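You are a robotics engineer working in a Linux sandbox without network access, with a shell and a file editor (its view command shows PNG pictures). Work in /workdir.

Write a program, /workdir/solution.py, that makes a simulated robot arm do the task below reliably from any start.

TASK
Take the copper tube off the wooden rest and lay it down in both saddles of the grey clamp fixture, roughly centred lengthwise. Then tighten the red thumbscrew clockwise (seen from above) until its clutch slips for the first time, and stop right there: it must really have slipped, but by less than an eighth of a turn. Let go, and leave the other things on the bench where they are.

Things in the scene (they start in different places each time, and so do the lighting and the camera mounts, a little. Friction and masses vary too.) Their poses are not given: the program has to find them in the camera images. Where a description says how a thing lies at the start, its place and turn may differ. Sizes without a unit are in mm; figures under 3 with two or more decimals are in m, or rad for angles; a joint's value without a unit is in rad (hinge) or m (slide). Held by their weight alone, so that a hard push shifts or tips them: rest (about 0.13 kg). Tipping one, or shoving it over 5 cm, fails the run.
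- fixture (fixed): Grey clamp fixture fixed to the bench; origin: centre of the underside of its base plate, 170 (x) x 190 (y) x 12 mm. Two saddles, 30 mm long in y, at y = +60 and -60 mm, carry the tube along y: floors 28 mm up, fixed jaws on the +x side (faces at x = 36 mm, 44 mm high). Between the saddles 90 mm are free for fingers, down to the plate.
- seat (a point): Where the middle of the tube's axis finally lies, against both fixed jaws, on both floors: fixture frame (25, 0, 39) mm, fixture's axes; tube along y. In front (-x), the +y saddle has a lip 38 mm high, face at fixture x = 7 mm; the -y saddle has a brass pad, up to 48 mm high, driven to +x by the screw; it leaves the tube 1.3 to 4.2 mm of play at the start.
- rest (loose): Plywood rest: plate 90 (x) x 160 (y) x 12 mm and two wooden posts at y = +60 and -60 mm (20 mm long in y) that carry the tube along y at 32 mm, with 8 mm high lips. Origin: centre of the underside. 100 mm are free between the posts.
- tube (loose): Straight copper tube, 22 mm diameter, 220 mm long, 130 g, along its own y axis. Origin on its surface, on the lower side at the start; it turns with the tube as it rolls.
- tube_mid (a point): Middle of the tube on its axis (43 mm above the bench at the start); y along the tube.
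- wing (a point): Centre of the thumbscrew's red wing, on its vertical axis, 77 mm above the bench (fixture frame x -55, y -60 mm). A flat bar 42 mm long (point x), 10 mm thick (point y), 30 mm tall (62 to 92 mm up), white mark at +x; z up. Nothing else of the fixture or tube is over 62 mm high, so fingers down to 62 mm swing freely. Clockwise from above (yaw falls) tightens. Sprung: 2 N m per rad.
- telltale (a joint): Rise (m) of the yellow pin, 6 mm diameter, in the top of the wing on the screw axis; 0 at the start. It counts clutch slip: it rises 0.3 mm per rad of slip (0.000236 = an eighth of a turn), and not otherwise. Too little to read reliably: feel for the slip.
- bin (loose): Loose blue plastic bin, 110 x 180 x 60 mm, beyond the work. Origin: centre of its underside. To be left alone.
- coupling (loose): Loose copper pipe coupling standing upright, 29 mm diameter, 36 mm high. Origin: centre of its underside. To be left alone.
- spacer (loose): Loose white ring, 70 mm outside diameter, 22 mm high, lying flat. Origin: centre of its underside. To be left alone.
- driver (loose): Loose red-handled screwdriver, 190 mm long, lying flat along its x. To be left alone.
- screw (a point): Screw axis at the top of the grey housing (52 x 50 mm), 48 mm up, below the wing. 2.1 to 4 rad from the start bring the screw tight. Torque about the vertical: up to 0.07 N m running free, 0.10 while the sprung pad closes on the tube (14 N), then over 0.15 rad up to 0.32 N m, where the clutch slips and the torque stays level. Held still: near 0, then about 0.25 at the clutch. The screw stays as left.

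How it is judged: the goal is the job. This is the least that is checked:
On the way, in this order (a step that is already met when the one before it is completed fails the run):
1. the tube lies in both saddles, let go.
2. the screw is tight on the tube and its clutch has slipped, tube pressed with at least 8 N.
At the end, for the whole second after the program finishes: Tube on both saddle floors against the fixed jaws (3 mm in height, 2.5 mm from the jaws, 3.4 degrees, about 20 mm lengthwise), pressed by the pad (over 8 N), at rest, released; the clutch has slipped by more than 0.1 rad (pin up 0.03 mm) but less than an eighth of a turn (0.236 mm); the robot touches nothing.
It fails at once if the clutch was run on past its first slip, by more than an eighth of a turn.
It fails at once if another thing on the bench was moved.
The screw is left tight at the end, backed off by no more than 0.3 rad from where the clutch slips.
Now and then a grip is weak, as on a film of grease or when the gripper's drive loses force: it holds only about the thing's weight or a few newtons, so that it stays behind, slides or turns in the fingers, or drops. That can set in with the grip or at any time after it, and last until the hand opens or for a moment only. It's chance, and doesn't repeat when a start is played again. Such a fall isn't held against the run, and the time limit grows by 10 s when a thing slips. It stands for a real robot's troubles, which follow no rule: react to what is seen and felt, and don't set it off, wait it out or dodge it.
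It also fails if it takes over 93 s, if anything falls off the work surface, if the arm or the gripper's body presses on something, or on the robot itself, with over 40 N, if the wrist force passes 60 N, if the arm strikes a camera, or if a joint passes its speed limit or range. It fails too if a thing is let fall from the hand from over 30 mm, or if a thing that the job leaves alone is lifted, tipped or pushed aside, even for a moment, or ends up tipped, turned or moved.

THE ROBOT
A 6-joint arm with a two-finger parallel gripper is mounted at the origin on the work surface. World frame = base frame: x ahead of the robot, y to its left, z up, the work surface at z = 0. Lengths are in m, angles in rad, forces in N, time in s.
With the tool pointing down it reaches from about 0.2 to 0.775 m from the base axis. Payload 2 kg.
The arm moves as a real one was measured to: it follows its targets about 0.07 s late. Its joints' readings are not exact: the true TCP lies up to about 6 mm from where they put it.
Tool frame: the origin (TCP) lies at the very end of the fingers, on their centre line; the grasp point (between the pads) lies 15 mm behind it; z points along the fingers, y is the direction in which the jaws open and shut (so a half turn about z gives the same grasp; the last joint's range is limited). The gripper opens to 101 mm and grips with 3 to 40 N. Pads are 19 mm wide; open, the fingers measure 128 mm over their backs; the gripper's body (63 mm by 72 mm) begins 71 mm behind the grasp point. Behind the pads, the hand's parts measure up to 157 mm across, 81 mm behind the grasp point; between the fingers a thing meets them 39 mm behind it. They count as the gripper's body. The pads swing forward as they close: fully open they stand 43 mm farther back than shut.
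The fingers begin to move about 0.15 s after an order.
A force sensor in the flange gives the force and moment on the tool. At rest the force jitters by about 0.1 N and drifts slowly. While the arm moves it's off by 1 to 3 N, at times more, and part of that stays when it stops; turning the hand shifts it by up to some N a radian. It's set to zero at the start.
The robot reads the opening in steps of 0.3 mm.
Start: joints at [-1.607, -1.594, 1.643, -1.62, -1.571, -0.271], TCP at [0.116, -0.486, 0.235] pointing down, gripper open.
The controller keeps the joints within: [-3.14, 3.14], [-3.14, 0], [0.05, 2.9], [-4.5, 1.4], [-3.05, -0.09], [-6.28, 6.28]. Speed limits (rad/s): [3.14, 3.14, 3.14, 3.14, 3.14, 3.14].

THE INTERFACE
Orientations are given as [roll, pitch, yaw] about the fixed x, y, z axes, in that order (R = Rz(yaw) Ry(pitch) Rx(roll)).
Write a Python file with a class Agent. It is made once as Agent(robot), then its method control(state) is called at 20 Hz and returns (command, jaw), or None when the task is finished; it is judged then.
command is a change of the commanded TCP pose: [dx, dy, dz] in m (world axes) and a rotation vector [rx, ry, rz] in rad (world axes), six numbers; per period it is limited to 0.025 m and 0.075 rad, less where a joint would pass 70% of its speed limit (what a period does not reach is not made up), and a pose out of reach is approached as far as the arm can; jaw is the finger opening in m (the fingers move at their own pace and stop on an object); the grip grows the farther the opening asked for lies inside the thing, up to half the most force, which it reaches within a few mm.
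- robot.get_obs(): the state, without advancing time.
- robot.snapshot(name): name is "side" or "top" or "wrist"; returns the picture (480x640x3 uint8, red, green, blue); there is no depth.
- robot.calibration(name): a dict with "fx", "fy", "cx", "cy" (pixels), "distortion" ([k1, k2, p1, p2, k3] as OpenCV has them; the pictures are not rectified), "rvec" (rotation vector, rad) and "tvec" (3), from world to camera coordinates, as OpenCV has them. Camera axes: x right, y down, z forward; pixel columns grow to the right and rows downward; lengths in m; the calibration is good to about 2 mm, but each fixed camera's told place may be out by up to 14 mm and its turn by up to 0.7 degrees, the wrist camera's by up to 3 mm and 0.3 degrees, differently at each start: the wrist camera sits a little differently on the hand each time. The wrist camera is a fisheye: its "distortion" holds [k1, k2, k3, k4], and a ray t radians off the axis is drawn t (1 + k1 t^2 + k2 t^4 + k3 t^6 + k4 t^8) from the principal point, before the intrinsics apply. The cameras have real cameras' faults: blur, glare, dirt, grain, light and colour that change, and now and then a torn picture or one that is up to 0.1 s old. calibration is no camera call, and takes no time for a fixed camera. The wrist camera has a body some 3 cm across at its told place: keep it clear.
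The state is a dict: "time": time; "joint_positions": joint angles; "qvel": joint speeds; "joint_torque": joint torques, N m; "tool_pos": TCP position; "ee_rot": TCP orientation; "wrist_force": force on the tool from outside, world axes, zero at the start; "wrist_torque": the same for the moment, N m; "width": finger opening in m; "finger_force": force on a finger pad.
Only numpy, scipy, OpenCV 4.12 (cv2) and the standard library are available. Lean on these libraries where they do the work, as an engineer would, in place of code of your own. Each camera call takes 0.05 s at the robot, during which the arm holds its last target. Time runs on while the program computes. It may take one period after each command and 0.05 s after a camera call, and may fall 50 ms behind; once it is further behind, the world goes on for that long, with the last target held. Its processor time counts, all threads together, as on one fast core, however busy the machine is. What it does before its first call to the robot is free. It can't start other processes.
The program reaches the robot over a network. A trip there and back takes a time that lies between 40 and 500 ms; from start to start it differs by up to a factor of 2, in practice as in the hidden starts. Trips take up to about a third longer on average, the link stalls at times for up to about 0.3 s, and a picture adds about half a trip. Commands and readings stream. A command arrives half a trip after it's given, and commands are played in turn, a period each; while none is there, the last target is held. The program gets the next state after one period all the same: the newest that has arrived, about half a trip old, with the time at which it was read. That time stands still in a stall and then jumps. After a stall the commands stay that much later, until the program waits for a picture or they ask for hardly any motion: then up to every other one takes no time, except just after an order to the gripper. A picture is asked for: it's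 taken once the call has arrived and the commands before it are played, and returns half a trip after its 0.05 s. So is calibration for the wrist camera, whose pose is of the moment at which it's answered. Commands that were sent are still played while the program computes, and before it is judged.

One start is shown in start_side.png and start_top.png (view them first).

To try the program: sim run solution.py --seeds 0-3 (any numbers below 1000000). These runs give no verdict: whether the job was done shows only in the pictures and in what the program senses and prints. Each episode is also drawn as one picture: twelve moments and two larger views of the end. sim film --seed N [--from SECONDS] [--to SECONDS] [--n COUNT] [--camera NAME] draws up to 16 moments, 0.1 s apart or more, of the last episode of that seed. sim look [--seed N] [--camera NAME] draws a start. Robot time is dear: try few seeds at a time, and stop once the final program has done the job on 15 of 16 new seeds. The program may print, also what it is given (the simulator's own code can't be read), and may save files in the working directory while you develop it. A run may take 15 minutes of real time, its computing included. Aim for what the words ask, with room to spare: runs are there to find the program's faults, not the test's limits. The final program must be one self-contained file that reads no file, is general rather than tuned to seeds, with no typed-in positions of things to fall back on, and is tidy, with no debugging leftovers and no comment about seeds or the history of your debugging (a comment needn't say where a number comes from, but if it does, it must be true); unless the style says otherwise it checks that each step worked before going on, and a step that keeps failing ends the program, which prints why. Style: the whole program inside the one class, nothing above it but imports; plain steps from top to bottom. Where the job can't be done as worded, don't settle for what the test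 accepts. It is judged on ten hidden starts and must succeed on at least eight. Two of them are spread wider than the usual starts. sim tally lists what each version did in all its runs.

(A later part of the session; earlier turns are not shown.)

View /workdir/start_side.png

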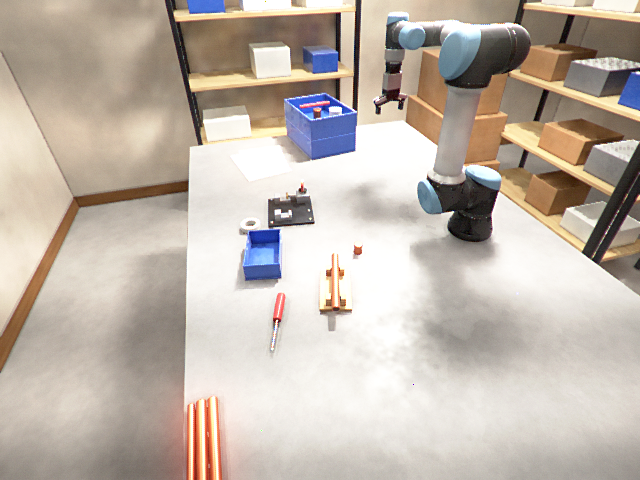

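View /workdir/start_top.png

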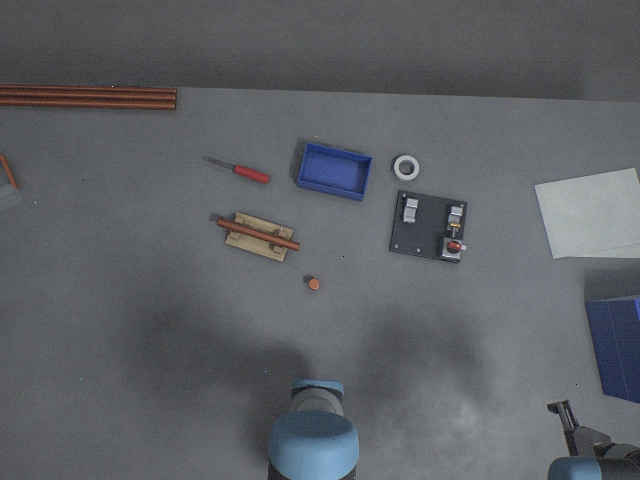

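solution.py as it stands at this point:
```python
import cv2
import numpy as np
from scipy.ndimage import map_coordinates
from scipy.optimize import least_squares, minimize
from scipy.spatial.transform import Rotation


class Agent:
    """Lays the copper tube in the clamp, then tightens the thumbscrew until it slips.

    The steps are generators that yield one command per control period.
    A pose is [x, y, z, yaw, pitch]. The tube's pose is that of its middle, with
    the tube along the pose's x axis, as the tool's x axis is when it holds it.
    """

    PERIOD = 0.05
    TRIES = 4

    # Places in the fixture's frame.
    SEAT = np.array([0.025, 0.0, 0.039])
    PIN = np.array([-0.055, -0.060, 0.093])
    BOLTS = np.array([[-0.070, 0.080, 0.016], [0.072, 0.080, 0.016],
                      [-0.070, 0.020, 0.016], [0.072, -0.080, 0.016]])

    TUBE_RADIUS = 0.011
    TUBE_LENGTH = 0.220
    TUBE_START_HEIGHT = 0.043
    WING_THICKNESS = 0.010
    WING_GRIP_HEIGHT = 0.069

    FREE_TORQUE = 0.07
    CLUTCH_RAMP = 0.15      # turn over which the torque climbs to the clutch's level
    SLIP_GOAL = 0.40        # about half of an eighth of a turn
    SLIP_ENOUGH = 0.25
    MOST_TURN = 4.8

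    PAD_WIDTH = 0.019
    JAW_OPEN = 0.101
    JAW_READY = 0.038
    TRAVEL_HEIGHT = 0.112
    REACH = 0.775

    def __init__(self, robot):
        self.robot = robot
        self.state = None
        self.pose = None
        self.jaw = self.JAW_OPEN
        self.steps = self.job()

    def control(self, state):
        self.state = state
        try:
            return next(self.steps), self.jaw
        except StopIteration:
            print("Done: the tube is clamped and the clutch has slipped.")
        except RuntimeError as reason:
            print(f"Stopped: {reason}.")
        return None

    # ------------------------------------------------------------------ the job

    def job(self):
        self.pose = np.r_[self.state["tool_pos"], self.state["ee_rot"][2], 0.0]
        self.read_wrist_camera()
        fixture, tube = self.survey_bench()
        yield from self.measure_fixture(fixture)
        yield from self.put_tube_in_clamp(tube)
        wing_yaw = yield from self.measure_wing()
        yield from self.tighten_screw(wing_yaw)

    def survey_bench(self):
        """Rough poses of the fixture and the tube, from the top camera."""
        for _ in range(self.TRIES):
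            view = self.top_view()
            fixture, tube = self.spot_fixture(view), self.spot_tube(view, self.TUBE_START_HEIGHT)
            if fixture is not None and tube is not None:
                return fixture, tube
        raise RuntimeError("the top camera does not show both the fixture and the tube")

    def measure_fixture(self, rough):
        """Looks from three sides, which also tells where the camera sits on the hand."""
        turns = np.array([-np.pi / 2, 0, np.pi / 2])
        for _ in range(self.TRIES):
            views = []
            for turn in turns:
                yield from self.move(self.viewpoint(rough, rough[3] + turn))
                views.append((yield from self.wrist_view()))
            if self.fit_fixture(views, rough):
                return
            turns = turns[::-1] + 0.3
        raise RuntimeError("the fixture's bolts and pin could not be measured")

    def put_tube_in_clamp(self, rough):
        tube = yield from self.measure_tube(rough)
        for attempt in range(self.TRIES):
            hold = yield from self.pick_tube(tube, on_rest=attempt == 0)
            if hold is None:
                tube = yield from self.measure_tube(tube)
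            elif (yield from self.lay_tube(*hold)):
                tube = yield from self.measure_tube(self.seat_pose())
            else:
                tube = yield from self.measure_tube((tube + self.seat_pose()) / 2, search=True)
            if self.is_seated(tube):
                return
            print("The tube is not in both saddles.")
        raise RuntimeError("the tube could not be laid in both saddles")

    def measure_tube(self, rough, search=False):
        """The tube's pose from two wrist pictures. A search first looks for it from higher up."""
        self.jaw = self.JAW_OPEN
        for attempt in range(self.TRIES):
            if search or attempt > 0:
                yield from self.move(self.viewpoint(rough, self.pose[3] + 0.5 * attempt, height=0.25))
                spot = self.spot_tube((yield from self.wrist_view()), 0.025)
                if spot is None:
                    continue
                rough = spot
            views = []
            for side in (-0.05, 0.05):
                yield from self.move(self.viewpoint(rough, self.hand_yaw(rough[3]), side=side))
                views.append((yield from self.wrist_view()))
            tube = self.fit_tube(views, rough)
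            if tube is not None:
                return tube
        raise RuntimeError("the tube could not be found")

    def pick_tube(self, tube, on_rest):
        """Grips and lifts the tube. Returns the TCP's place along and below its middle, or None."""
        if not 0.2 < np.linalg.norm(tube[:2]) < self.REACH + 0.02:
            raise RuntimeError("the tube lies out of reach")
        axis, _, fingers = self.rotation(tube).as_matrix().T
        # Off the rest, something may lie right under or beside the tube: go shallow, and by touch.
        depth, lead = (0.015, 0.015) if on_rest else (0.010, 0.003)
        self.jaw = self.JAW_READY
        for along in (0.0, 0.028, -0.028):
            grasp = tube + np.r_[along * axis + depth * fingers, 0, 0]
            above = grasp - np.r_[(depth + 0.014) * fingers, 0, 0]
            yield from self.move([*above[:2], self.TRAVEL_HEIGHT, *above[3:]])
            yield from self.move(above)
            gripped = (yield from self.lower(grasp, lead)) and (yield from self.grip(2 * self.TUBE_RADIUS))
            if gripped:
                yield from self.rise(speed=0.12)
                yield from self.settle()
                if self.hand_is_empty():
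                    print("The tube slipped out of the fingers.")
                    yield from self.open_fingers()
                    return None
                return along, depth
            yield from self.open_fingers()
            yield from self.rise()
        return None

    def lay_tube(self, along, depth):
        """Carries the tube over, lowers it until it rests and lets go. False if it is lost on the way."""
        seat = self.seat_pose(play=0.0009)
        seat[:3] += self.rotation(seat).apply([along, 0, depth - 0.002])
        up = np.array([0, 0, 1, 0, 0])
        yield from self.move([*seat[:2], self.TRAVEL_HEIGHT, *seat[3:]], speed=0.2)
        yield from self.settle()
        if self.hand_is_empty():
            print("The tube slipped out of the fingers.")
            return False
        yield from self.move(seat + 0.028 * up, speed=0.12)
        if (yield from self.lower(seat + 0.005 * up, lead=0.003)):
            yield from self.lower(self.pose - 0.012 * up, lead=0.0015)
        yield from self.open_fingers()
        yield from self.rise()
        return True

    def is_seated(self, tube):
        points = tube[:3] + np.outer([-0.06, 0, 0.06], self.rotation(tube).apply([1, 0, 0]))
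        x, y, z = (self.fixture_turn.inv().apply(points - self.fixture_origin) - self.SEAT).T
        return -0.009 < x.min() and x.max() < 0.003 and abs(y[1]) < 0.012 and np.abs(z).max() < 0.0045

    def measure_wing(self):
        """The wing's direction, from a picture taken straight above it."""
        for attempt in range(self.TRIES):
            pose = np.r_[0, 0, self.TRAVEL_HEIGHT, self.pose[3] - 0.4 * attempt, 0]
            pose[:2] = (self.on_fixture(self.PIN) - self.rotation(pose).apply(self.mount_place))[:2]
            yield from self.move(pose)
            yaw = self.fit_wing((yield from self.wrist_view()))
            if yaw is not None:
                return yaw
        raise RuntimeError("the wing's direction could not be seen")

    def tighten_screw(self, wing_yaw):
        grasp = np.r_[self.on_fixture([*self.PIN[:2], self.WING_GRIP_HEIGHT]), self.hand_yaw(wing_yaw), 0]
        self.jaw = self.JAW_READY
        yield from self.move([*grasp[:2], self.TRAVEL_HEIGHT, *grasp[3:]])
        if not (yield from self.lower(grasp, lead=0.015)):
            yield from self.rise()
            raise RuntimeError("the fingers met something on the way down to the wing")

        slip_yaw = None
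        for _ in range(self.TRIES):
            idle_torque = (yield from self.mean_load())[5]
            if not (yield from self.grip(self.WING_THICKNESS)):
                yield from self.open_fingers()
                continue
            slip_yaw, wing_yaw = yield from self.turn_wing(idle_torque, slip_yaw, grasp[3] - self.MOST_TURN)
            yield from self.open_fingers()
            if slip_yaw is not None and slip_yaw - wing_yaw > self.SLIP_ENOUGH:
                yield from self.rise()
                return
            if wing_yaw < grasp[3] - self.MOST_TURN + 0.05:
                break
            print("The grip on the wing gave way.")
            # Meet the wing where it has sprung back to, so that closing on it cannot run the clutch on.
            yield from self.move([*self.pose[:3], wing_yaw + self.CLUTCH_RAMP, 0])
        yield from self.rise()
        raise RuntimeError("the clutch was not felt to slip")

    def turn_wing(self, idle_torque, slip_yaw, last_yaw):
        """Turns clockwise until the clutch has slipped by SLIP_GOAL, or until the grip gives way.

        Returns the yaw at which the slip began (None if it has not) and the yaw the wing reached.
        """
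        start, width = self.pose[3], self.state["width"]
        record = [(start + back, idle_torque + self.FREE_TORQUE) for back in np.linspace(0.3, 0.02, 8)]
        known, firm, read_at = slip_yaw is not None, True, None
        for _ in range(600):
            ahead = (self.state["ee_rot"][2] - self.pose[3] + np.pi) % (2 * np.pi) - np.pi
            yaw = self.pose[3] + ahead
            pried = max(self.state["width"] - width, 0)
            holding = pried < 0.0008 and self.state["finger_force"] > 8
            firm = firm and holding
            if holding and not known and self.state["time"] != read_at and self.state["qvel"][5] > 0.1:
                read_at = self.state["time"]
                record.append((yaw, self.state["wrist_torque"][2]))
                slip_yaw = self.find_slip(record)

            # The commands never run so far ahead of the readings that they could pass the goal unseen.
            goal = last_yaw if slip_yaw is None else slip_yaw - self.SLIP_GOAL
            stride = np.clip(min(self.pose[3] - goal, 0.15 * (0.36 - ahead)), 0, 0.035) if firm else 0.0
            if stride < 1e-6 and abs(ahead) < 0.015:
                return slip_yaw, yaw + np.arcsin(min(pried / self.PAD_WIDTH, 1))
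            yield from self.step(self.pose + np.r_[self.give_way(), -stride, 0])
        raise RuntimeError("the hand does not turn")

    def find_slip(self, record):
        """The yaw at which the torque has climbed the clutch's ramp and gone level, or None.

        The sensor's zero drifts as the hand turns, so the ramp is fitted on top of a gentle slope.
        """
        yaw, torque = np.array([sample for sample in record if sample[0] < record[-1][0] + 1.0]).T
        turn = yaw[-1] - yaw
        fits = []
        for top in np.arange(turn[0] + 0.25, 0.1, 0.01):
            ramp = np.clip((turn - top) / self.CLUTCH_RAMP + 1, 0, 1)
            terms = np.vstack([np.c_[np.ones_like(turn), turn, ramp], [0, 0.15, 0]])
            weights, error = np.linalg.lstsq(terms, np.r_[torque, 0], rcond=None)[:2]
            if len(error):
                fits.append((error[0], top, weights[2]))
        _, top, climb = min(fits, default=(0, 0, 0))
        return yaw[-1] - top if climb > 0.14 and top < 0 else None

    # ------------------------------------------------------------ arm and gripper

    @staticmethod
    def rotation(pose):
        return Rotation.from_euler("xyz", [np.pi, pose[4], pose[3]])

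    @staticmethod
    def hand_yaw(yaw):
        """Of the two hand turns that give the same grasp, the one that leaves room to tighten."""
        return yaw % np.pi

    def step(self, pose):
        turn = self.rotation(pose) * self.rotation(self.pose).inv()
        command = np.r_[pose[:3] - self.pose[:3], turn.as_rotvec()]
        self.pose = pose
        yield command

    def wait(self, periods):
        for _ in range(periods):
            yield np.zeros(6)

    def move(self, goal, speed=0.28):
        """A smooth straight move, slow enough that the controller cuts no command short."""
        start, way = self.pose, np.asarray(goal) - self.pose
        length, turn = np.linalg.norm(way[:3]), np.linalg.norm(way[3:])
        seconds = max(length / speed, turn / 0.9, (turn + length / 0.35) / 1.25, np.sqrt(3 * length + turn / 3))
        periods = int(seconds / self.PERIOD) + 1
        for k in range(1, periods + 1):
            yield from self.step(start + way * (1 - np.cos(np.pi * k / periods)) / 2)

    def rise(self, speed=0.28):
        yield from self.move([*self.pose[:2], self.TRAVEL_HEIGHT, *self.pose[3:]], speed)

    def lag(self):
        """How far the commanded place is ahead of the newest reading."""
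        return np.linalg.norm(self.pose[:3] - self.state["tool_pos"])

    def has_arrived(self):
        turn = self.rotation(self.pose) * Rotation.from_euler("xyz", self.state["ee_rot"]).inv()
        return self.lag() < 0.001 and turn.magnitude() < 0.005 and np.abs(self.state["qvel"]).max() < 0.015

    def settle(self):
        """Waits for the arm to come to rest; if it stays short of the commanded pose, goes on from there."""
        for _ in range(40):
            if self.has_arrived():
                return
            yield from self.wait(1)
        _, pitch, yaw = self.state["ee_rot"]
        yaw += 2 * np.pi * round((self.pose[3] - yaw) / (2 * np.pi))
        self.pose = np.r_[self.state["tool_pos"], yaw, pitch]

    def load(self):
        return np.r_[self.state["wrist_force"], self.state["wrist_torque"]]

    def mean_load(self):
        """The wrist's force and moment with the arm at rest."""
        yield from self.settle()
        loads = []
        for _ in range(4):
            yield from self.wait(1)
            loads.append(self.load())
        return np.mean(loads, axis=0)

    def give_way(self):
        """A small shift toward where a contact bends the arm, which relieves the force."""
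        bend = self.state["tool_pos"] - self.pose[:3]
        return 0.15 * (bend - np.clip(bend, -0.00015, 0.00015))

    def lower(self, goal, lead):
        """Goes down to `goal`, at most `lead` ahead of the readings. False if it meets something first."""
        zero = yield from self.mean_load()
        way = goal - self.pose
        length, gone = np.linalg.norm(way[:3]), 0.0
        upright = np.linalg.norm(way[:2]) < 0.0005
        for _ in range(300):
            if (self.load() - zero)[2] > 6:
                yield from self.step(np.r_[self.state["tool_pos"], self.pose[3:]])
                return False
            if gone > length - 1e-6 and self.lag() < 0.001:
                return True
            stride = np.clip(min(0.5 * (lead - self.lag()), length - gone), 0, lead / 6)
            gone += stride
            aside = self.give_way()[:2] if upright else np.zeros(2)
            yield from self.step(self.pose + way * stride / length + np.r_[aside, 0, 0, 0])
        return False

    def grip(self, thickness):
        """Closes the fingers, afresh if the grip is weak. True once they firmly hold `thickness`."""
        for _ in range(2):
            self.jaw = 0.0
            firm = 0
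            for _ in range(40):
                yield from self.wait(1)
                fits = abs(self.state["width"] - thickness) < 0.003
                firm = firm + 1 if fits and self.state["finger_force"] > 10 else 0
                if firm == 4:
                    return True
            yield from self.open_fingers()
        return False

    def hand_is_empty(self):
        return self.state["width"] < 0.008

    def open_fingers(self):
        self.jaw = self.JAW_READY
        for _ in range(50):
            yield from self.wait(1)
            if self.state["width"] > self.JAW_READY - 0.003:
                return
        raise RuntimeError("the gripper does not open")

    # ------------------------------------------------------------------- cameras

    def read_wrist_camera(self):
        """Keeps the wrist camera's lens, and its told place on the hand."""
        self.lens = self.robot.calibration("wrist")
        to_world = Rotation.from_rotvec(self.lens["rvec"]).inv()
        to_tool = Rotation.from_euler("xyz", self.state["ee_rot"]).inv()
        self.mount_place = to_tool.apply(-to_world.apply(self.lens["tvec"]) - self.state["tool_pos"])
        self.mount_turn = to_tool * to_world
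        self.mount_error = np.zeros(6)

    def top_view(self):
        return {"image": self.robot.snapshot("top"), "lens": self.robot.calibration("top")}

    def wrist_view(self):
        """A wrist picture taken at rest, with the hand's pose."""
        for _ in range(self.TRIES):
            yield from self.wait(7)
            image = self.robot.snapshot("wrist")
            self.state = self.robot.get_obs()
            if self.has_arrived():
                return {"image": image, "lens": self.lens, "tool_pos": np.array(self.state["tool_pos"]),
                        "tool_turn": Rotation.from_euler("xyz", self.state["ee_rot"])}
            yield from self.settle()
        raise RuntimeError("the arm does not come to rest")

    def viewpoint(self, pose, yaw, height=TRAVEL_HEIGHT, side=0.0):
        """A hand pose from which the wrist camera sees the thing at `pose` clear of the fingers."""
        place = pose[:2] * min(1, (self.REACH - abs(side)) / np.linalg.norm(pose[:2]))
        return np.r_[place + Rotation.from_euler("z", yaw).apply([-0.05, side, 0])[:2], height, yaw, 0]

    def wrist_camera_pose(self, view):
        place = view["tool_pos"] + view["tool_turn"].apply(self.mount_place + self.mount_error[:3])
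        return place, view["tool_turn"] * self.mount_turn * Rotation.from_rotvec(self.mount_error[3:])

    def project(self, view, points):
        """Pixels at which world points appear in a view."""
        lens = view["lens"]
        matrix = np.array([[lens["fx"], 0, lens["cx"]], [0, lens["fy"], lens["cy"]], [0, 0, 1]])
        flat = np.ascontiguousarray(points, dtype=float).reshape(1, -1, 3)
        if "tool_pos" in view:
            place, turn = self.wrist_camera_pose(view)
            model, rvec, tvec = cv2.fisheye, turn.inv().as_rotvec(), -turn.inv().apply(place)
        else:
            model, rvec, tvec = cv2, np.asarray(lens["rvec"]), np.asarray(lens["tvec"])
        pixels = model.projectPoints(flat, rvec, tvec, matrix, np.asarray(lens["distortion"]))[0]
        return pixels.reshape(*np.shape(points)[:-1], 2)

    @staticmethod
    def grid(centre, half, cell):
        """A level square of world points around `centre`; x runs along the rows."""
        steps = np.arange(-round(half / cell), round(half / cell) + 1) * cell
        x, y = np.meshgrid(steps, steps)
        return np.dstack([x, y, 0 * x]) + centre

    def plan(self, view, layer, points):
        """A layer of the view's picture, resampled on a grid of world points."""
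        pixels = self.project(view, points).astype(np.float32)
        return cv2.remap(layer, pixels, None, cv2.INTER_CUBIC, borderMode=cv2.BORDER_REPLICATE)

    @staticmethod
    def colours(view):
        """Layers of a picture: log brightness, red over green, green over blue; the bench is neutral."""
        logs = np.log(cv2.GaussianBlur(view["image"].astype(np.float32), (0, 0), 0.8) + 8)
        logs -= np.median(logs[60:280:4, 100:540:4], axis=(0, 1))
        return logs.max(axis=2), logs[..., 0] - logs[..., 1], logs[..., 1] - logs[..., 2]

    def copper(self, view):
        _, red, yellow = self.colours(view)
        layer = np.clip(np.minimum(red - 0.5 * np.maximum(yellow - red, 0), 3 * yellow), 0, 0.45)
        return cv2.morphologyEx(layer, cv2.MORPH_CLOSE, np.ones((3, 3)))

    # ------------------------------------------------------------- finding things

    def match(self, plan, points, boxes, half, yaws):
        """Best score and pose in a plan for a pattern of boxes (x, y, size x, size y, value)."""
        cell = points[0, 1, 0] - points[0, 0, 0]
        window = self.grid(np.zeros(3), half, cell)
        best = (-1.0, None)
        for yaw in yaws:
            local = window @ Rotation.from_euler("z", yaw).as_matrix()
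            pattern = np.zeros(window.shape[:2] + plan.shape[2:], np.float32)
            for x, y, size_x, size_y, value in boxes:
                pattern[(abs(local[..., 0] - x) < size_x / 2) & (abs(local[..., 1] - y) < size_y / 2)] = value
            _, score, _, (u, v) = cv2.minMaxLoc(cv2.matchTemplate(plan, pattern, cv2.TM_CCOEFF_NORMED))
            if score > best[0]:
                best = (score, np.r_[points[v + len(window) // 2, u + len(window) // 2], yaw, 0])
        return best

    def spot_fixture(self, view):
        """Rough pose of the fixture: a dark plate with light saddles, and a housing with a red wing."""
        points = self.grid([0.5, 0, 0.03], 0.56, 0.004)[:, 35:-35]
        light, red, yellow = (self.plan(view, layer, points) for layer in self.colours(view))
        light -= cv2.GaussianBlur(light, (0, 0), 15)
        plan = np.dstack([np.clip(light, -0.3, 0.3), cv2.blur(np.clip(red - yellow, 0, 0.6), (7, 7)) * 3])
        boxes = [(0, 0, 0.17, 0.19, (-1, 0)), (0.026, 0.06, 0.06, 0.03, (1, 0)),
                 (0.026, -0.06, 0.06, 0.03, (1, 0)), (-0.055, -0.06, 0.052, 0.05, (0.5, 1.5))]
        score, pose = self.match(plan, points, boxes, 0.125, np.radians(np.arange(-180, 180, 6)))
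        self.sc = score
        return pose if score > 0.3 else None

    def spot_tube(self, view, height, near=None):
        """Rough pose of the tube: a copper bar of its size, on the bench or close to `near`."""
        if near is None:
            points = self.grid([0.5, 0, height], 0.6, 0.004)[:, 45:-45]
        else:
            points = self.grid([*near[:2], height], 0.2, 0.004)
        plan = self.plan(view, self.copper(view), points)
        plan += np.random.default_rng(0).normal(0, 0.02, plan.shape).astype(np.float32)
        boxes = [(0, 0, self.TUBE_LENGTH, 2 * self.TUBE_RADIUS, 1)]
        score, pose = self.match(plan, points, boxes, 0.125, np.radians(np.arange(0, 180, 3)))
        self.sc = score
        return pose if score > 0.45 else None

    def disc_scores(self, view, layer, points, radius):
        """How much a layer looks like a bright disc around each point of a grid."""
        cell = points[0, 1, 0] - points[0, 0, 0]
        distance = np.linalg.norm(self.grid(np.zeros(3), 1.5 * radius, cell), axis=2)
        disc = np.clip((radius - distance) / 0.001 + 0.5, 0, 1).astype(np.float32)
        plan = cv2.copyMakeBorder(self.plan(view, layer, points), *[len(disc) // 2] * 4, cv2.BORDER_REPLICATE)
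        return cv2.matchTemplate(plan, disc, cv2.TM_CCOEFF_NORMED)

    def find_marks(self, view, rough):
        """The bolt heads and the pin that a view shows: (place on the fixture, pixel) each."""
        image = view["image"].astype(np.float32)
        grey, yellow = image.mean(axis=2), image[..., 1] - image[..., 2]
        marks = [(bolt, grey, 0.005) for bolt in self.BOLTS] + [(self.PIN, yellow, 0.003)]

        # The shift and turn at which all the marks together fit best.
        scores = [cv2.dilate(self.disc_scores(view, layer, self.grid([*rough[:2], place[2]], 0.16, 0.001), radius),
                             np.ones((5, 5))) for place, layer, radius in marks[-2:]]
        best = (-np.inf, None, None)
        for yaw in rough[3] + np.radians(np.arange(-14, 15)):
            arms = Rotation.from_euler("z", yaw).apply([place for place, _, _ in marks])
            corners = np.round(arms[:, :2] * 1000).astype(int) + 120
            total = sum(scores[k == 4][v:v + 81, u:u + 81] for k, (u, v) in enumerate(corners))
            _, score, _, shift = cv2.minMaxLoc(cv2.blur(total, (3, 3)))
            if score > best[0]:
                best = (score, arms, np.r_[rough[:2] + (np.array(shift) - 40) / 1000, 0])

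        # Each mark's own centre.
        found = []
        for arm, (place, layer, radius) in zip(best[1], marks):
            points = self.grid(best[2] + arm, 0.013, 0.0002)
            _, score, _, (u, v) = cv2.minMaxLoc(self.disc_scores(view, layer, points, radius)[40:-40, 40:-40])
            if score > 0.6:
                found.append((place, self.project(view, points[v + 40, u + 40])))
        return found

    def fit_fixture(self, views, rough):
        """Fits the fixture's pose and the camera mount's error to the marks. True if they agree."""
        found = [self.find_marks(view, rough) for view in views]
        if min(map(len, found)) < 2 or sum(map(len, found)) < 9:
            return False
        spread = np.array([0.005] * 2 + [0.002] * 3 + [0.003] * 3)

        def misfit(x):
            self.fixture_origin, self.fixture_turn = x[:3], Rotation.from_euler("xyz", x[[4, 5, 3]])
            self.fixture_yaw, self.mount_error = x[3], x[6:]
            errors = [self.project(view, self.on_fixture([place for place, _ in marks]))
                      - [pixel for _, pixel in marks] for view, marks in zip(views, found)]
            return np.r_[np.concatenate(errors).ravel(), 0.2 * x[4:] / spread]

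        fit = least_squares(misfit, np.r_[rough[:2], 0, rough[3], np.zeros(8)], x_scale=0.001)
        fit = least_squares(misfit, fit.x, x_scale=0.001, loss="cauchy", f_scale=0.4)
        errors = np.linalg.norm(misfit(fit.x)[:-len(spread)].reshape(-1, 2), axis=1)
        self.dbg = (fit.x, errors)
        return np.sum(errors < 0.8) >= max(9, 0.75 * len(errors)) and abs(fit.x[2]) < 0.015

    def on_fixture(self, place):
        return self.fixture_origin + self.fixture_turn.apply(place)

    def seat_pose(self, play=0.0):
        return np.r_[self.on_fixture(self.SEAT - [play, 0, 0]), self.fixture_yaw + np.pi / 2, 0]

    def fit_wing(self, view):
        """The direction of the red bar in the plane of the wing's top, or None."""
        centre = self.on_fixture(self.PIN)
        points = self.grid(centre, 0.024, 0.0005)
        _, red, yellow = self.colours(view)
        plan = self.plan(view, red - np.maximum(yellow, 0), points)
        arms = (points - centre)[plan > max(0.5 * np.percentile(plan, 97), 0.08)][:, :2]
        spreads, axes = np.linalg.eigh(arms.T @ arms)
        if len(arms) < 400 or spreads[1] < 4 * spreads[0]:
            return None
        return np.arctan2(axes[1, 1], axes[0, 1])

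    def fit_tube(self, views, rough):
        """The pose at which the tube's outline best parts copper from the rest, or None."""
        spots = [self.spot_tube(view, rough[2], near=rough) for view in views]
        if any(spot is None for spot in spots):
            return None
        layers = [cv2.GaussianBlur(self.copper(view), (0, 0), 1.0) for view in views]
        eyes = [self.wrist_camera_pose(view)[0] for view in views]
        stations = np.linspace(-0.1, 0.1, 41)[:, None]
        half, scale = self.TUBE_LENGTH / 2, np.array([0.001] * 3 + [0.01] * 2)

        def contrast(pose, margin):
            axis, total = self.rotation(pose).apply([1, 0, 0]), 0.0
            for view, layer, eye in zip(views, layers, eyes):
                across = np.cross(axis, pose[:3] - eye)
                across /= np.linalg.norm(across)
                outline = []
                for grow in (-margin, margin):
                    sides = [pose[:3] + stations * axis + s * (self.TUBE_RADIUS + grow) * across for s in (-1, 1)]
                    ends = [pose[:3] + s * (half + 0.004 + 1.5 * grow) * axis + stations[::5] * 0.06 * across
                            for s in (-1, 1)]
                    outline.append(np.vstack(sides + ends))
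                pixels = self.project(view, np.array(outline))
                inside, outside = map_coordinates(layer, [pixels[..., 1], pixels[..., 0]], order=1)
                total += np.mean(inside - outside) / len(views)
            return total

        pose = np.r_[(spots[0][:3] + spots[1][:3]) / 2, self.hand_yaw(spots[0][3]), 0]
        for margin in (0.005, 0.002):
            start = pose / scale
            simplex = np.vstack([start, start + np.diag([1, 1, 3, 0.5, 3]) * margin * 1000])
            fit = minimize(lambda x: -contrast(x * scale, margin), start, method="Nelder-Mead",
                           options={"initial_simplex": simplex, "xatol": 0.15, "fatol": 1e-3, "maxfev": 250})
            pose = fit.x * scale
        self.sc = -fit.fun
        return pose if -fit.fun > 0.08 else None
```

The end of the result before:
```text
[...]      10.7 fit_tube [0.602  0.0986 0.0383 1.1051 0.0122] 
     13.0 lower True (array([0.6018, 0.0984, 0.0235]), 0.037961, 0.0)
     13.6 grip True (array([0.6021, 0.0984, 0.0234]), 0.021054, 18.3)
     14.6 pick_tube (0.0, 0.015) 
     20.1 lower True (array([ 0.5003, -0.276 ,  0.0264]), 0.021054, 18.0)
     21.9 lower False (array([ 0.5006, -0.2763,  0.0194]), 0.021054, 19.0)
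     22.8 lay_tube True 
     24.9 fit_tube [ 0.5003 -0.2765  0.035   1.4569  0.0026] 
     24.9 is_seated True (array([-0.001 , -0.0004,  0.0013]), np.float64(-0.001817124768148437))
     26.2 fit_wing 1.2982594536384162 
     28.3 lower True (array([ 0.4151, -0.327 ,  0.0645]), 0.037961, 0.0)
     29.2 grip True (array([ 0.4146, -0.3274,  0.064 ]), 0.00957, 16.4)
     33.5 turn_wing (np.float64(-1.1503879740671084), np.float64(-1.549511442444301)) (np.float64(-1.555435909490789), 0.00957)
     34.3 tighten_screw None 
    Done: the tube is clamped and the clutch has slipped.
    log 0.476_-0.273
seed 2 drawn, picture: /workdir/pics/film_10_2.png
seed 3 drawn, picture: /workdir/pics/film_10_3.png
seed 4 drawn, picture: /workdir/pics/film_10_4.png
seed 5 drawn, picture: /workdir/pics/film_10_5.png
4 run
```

```bash
cd /workdir; python3 plot.py 0.593_0.214 0.533_-0.096 0.666_0.192 0.476_-0.273
```

View /workdir/m.png

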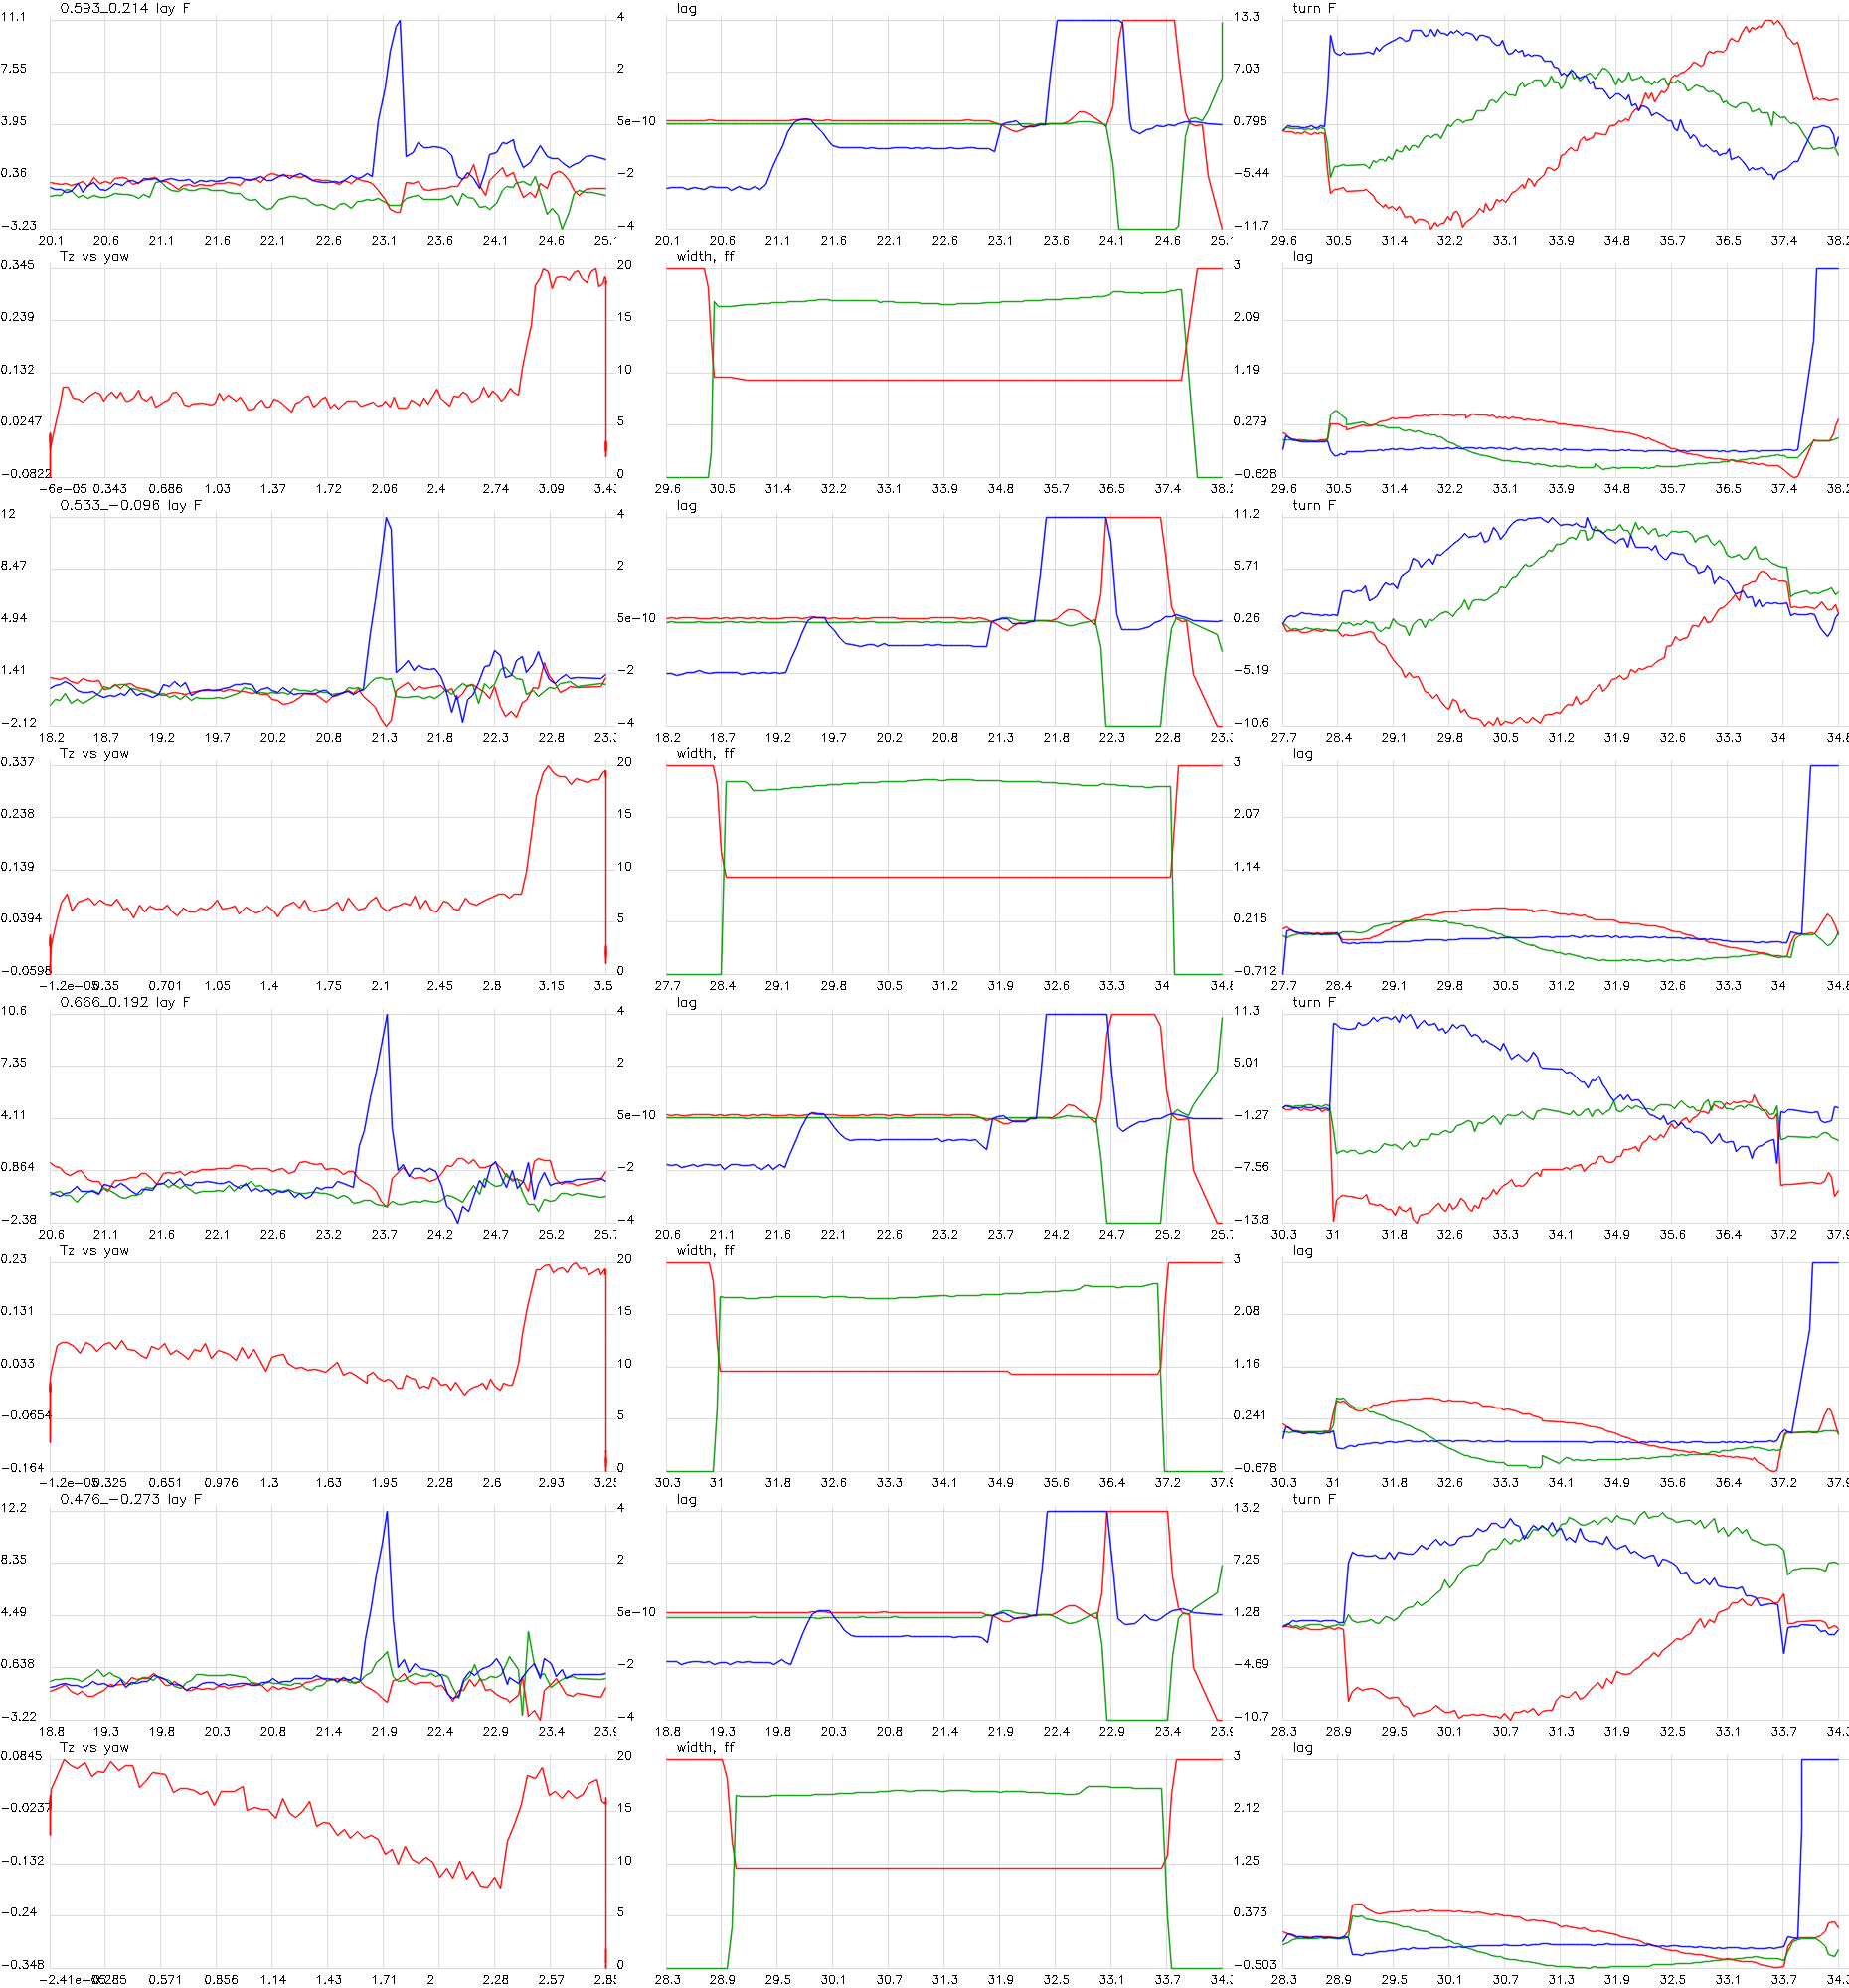

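```bash
cd /workdir; python3 - <<'E'
s=open('solution.py').read()
def rep(a,b):
    global s
    assert a in s,a
    s=s.replace(a,b)
a=s.index('            gripped = (yield'); b=s.index('    def lay_tube')
s=s[:a]+'''            if (yield from self.lower(grasp, lead)):
                break
            yield from self.rise()
        else:
            raise RuntimeError("there is no room for the fingers beside the tube")
        gripped = yield from self.grip(2 * self.TUBE_RADIUS)
        yield from self.rise(speed=0.12)
        yield from self.settle()
        if not gripped or self.hand_is_empty():
            print("The tube did not come up with the hand.")
            return None
        return along, depth

'''+s[b:]
rep('''                if firm == 4:
                    return True
''','''                if firm == 4:
                    return True
                if self.state["width"] < thickness - 0.005:
                    break
''')
rep('''"""Closes the fingers, afresh if the grip is weak. True once they firmly hold `thickness`."""''','''"""Closes the fingers, afresh if the grip is weak. True if they hold firmly; else left open."""''')
rep('''            if not (yield from self.grip(self.WING_THICKNESS)):
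                yield from self.open_fingers()
                continue
''','''            if not (yield from self.grip(self.WING_THICKNESS)):
                continue
''')
rep("        self.sc = score\n","");rep("        self.sc = -fit.fun\n","");rep("        self.dbg = (fit.x, errors)\n","")
rep('''        plan += np.random''','''        # A floor of grain keeps the correlation from making much of faint streaks on the bare bench.
        plan += np.random''')
open('solution.py','w').write(s)
h=open('harness.txt').read()
h=h.replace(",len(s.dbg[1]),np.sort(s.dbg[1])[-3:]) if hasattr(s,'dbg') else ''",")")
h=h.replace("        r=super().control(st)\n","""        if FAULT[0]=='lag':
            s.sq=getattr(s,'sq',[])+[st];st=s.sq[max(-len(s.sq),-FAULT[1])]
        r=super().control(st)
        if r is not None: r=(r[0],s.fault(st,r[1]))
""").replace("def _wrap","""    def fault(s,st,jaw):
        names=[e[0] for e in s.ev]
        if FAULT[0]=='drop' and 'pick_tube' in names and 'lay_tube' not in names:
            p=[e for e in s.ev if e[0]=='fit_tube'][0][3][:2];q=s.seat_pose()[:2]
            if np.linalg.norm(s.pose[:2]-p)/np.linalg.norm(q-p)>FAULT[1]:
                s.n=getattr(s,'n',0)+1
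                if s.n<6: return .03
        if FAULT[0]=='wing' and names.count('grip')==2 and 'turn_wing' not in names and s.pose[3]<FAULT[1]: return FAULT[2]
        return jaw
def _wrap""")
open('harness.txt','w').write(h)
E
cat > go.sh <<'E'
(cat solution.py; echo "FAULT=${2:-('none',)}"; cat harness.txt) > dev.py; sim run dev.py --seeds $1
E
sh go.sh 2 "('drop',0.4)"; sh go.sh 3 "('drop',0.75)"; sh go.sh 4 "('drop',0.08)"; sh go.sh 5 "('wing',-1.05,0.016)"
```

```text
seed 2: ran (51.07 s, 1.41 s of it while the program computed)
  peaks (forces smoothed over 0.04 s; joint_speed as a share of its limit): {'wrist_N': 16.42, 'joint_speed': 0.48}
  printed:
      9.0 fit_fixture True (array([ 0.5925,  0.2138, -0.0037]), array([-0.0011,  0.005 , -0.2275]), array([ 0.0025,  0.0014,  0.    ,  0.0014, -0.0016, -0.0009]))
     11.9 fit_tube [ 0.4645 -0.0873  0.0394  1.6021 -0.0042] 
     14.2 lower True (array([ 0.4643, -0.0871,  0.0245]), 0.037961, 0.0)
     14.8 grip True (array([ 0.4646, -0.0873,  0.0246]), 0.021054, 18.6)
     15.7 pick_tube (0.0, 0.015) 
    The tube slipped out of the fingers.
     17.6 lay_tube False 
     21.6 fit_tube [ 0.5465  0.0642  0.0283  1.4738 -0.2038] 
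     21.6 is_seated False (array([-0.0363, -0.1562, -0.0073]), np.float64(0.130501245013114))
    The tube is not in both saddles.
     26.0 lower True (array([0.5467, 0.0661, 0.0191]), 0.037961, 0.0)
     26.7 grip True (array([0.5468, 0.0662, 0.0187]), 0.020735, 19.0)
     27.8 pick_tube (0.0, 0.01) 
     32.6 lower True (array([0.6161, 0.2084, 0.0324]), 0.020735, 18.7)
     35.2 lower False (array([0.6165, 0.2084, 0.0221]), 0.020735, 19.7)
     36.2 lay_tube True 
     38.3 fit_tube [0.6147 0.2011 0.0337 1.3467 0.0061] 
     38.3 is_seated True (array([-0.0007, -0.0075, -0.0015]), np.float64(0.0033768661868396332))
     39.6 fit_wing 1.7610150131527569 
     41.8 lower True (array([0.5256, 0.1678, 0.066 ]), 0.037961, 0.0)
     42.7 grip True (array([0.5255, 0.1673, 0.0659]), 0.00957, 16.4)
     48.7 turn_wing (np.float64(-1.2622909358873255), np.float64(-1.6583259627551201)) (np.float64(-1.6661871972424191), 0.009251)
     49.6 tighten_screw None 
    Done: the tube is clamped and the clutch has slipped.
    log 0.593_0.214
seed 2 drawn, picture: /workdir/pics/film_11_2.png
1 run
seed 3: ran (45.65 s, 1.19 s of it while the program computed)
  peaks (forces smoothed over 0.04 s; joint_speed as a share of its limit): {'wrist_N': 14.0, 'joint_speed': 0.51}
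  printed:
      7.8 fit_fixture True (array([ 0.533 , -0.0958, -0.0022]), array([0.0063, 0.0041, 0.0676]), array([ 0.0006,  0.0015,  0.    , -0.0008,  0.0012,  0.0004]))
     10.6 fit_tube [0.5418 0.1407 0.0409 0.9786 0.0072] 
     13.0 lower True (array([0.5417, 0.1406, 0.0268]), 0.037961, 0.0)
     13.6 grip True (array([0.5419, 0.1406, 0.026 ]), 0.021054, 18.0)
     14.6 pick_tube (0.0, 0.015) 
    The tube slipped out of the fingers.
     16.1 lay_tube False 
     19.8 fit_tube [ 0.5572 -0.0796  0.037   1.6364  0.0102] 
     19.8 is_seated False (array([0.0001, 0.0147, 0.0002]), np.float64(-0.0020917973818914692))
    The tube is not in both saddles.
     23.7 lower True (array([ 0.5572, -0.0797,  0.0279]), 0.037961, 0.0)
     24.3 grip True (array([ 0.5574, -0.0798,  0.0271]), 0.020735, 17.6)
     25.2 pick_tube (0.0, 0.01) 
     28.9 lower True (array([ 0.5571, -0.0943,  0.0345]), 0.020735, 17.7)
     30.8 lower False (array([ 0.5575, -0.0945,  0.0271]), 0.020735, 18.6)
     31.7 lay_tube True 
     33.9 fit_tube [ 0.5572 -0.0951  0.0375  1.6395  0.0009] 
     33.9 is_seated True (array([-0.001 , -0.0007,  0.0008]), np.float64(0.0010227584737063644))
     35.2 fit_wing 2.140517606827582 
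     37.3 lower True (array([ 0.4824, -0.1597,  0.067 ]), 0.037961, 0.0)
     38.3 grip True (array([ 0.4826, -0.1598,  0.0668]), 0.009251, 18.3)
     43.4 turn_wing (np.float64(-0.9631000269302618), np.float64(-1.353743279066944)) (np.float64(-1.368088014292038), 0.009251)
     44.3 tighten_screw None 
    Done: the tube is clamped and the clutch has slipped.
    log 0.533_-0.096
seed 3 drawn, picture: /workdir/pics/film_12_3.png
1 run
seed 4: stopped at 24.12 s: the force at the wrist passed 60 N (24.12 s, 1.21 s of it while the program computed)
  peaks (forces smoothed over 0.04 s; joint_speed as a share of its limit): {'wrist_N': 62.18, 'joint_speed': 0.47}
  printed:
      9.1 fit_fixture True (array([ 0.6661,  0.1922, -0.0063]), array([-0.002 ,  0.0066, -0.2292]), array([ 0.0002,  0.002 , -0.    ,  0.0014,  0.0004, -0.    ]))
     12.4 fit_tube [ 0.4718 -0.1878  0.0379  1.4762 -0.0051] 
     14.8 lower True (array([ 0.4717, -0.1876,  0.0231]), 0.037961, 0.0)
     15.3 grip True (array([ 0.4719, -0.1878,  0.0231]), 0.021054, 18.4)
     16.2 pick_tube (0.0, 0.015) 
    The tube slipped out of the fingers.
     18.6 lay_tube False 
     22.9 fit_tube [ 0.7413 -0.1038  0.001   1.6771  0.0428] 
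     22.9 is_seated False (array([ 0.1154, -0.2712, -0.0316]), np.float64(0.3355787283043621))
    The tube is not in both saddles.
seed 4 drawn, picture: /workdir/pics/film_13_4.png
1 run
seed 5: ran (39.07 s, 0.97 s of it while the program computed)
  peaks (forces smoothed over 0.04 s; joint_speed as a share of its limit): {'wrist_N': 15.47, 'joint_speed': 0.48}
  printed:
      7.5 fit_fixture True (array([ 0.4763, -0.2731, -0.0051]), array([ 0.0072,  0.0047, -0.1119]), array([-0.0011,  0.0014, -0.    , -0.0008, -0.002 , -0.001 ]))
     10.7 fit_tube [0.6021 0.0986 0.0382 1.1054 0.0121] 
     13.1 lower True (array([0.6018, 0.0984, 0.0233]), 0.037961, 0.0)
     13.6 grip True (array([0.6021, 0.0984, 0.0233]), 0.021054, 18.4)
     14.6 pick_tube (0.0, 0.015) 
     20.1 lower True (array([ 0.5003, -0.276 ,  0.0268]), 0.021054, 18.0)
     22.0 lower False (array([ 0.5007, -0.2763,  0.0193]), 0.021054, 19.0)
     22.9 lay_tube True 
     25.0 fit_tube [ 0.5003 -0.2763  0.035   1.4563  0.0032] 
     25.0 is_seated True (array([-0.001 , -0.0002,  0.0012]), np.float64(-0.0026779391854647727))
     26.3 fit_wing 1.2977676207150308 
     28.4 lower True (array([ 0.4152, -0.327 ,  0.0648]), 0.037961, 0.0)
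     29.4 grip True (array([ 0.4146, -0.3274,  0.0641]), 0.00957, 16.5)
     33.1 turn_wing (None, np.float64(-0.871752754323036)) (np.float64(-1.2222323792849694), 0.01595)
    The grip on the wing gave way.
     35.2 grip True (array([ 0.4136, -0.3248,  0.0642]), 0.009251, 18.0)
     36.6 turn_wing (np.float64(-1.1417527543230364), np.float64(-1.5318235717577702)) (np.float64(-1.5417527543230363), 0.009251)
     37.5 tighten_screw None 
    Done: the tube is clamped and the clutch has slipped.
    log 0.476_-0.273
seed 5 drawn, picture: /workdir/pics/film_14_5.png
1 run
```

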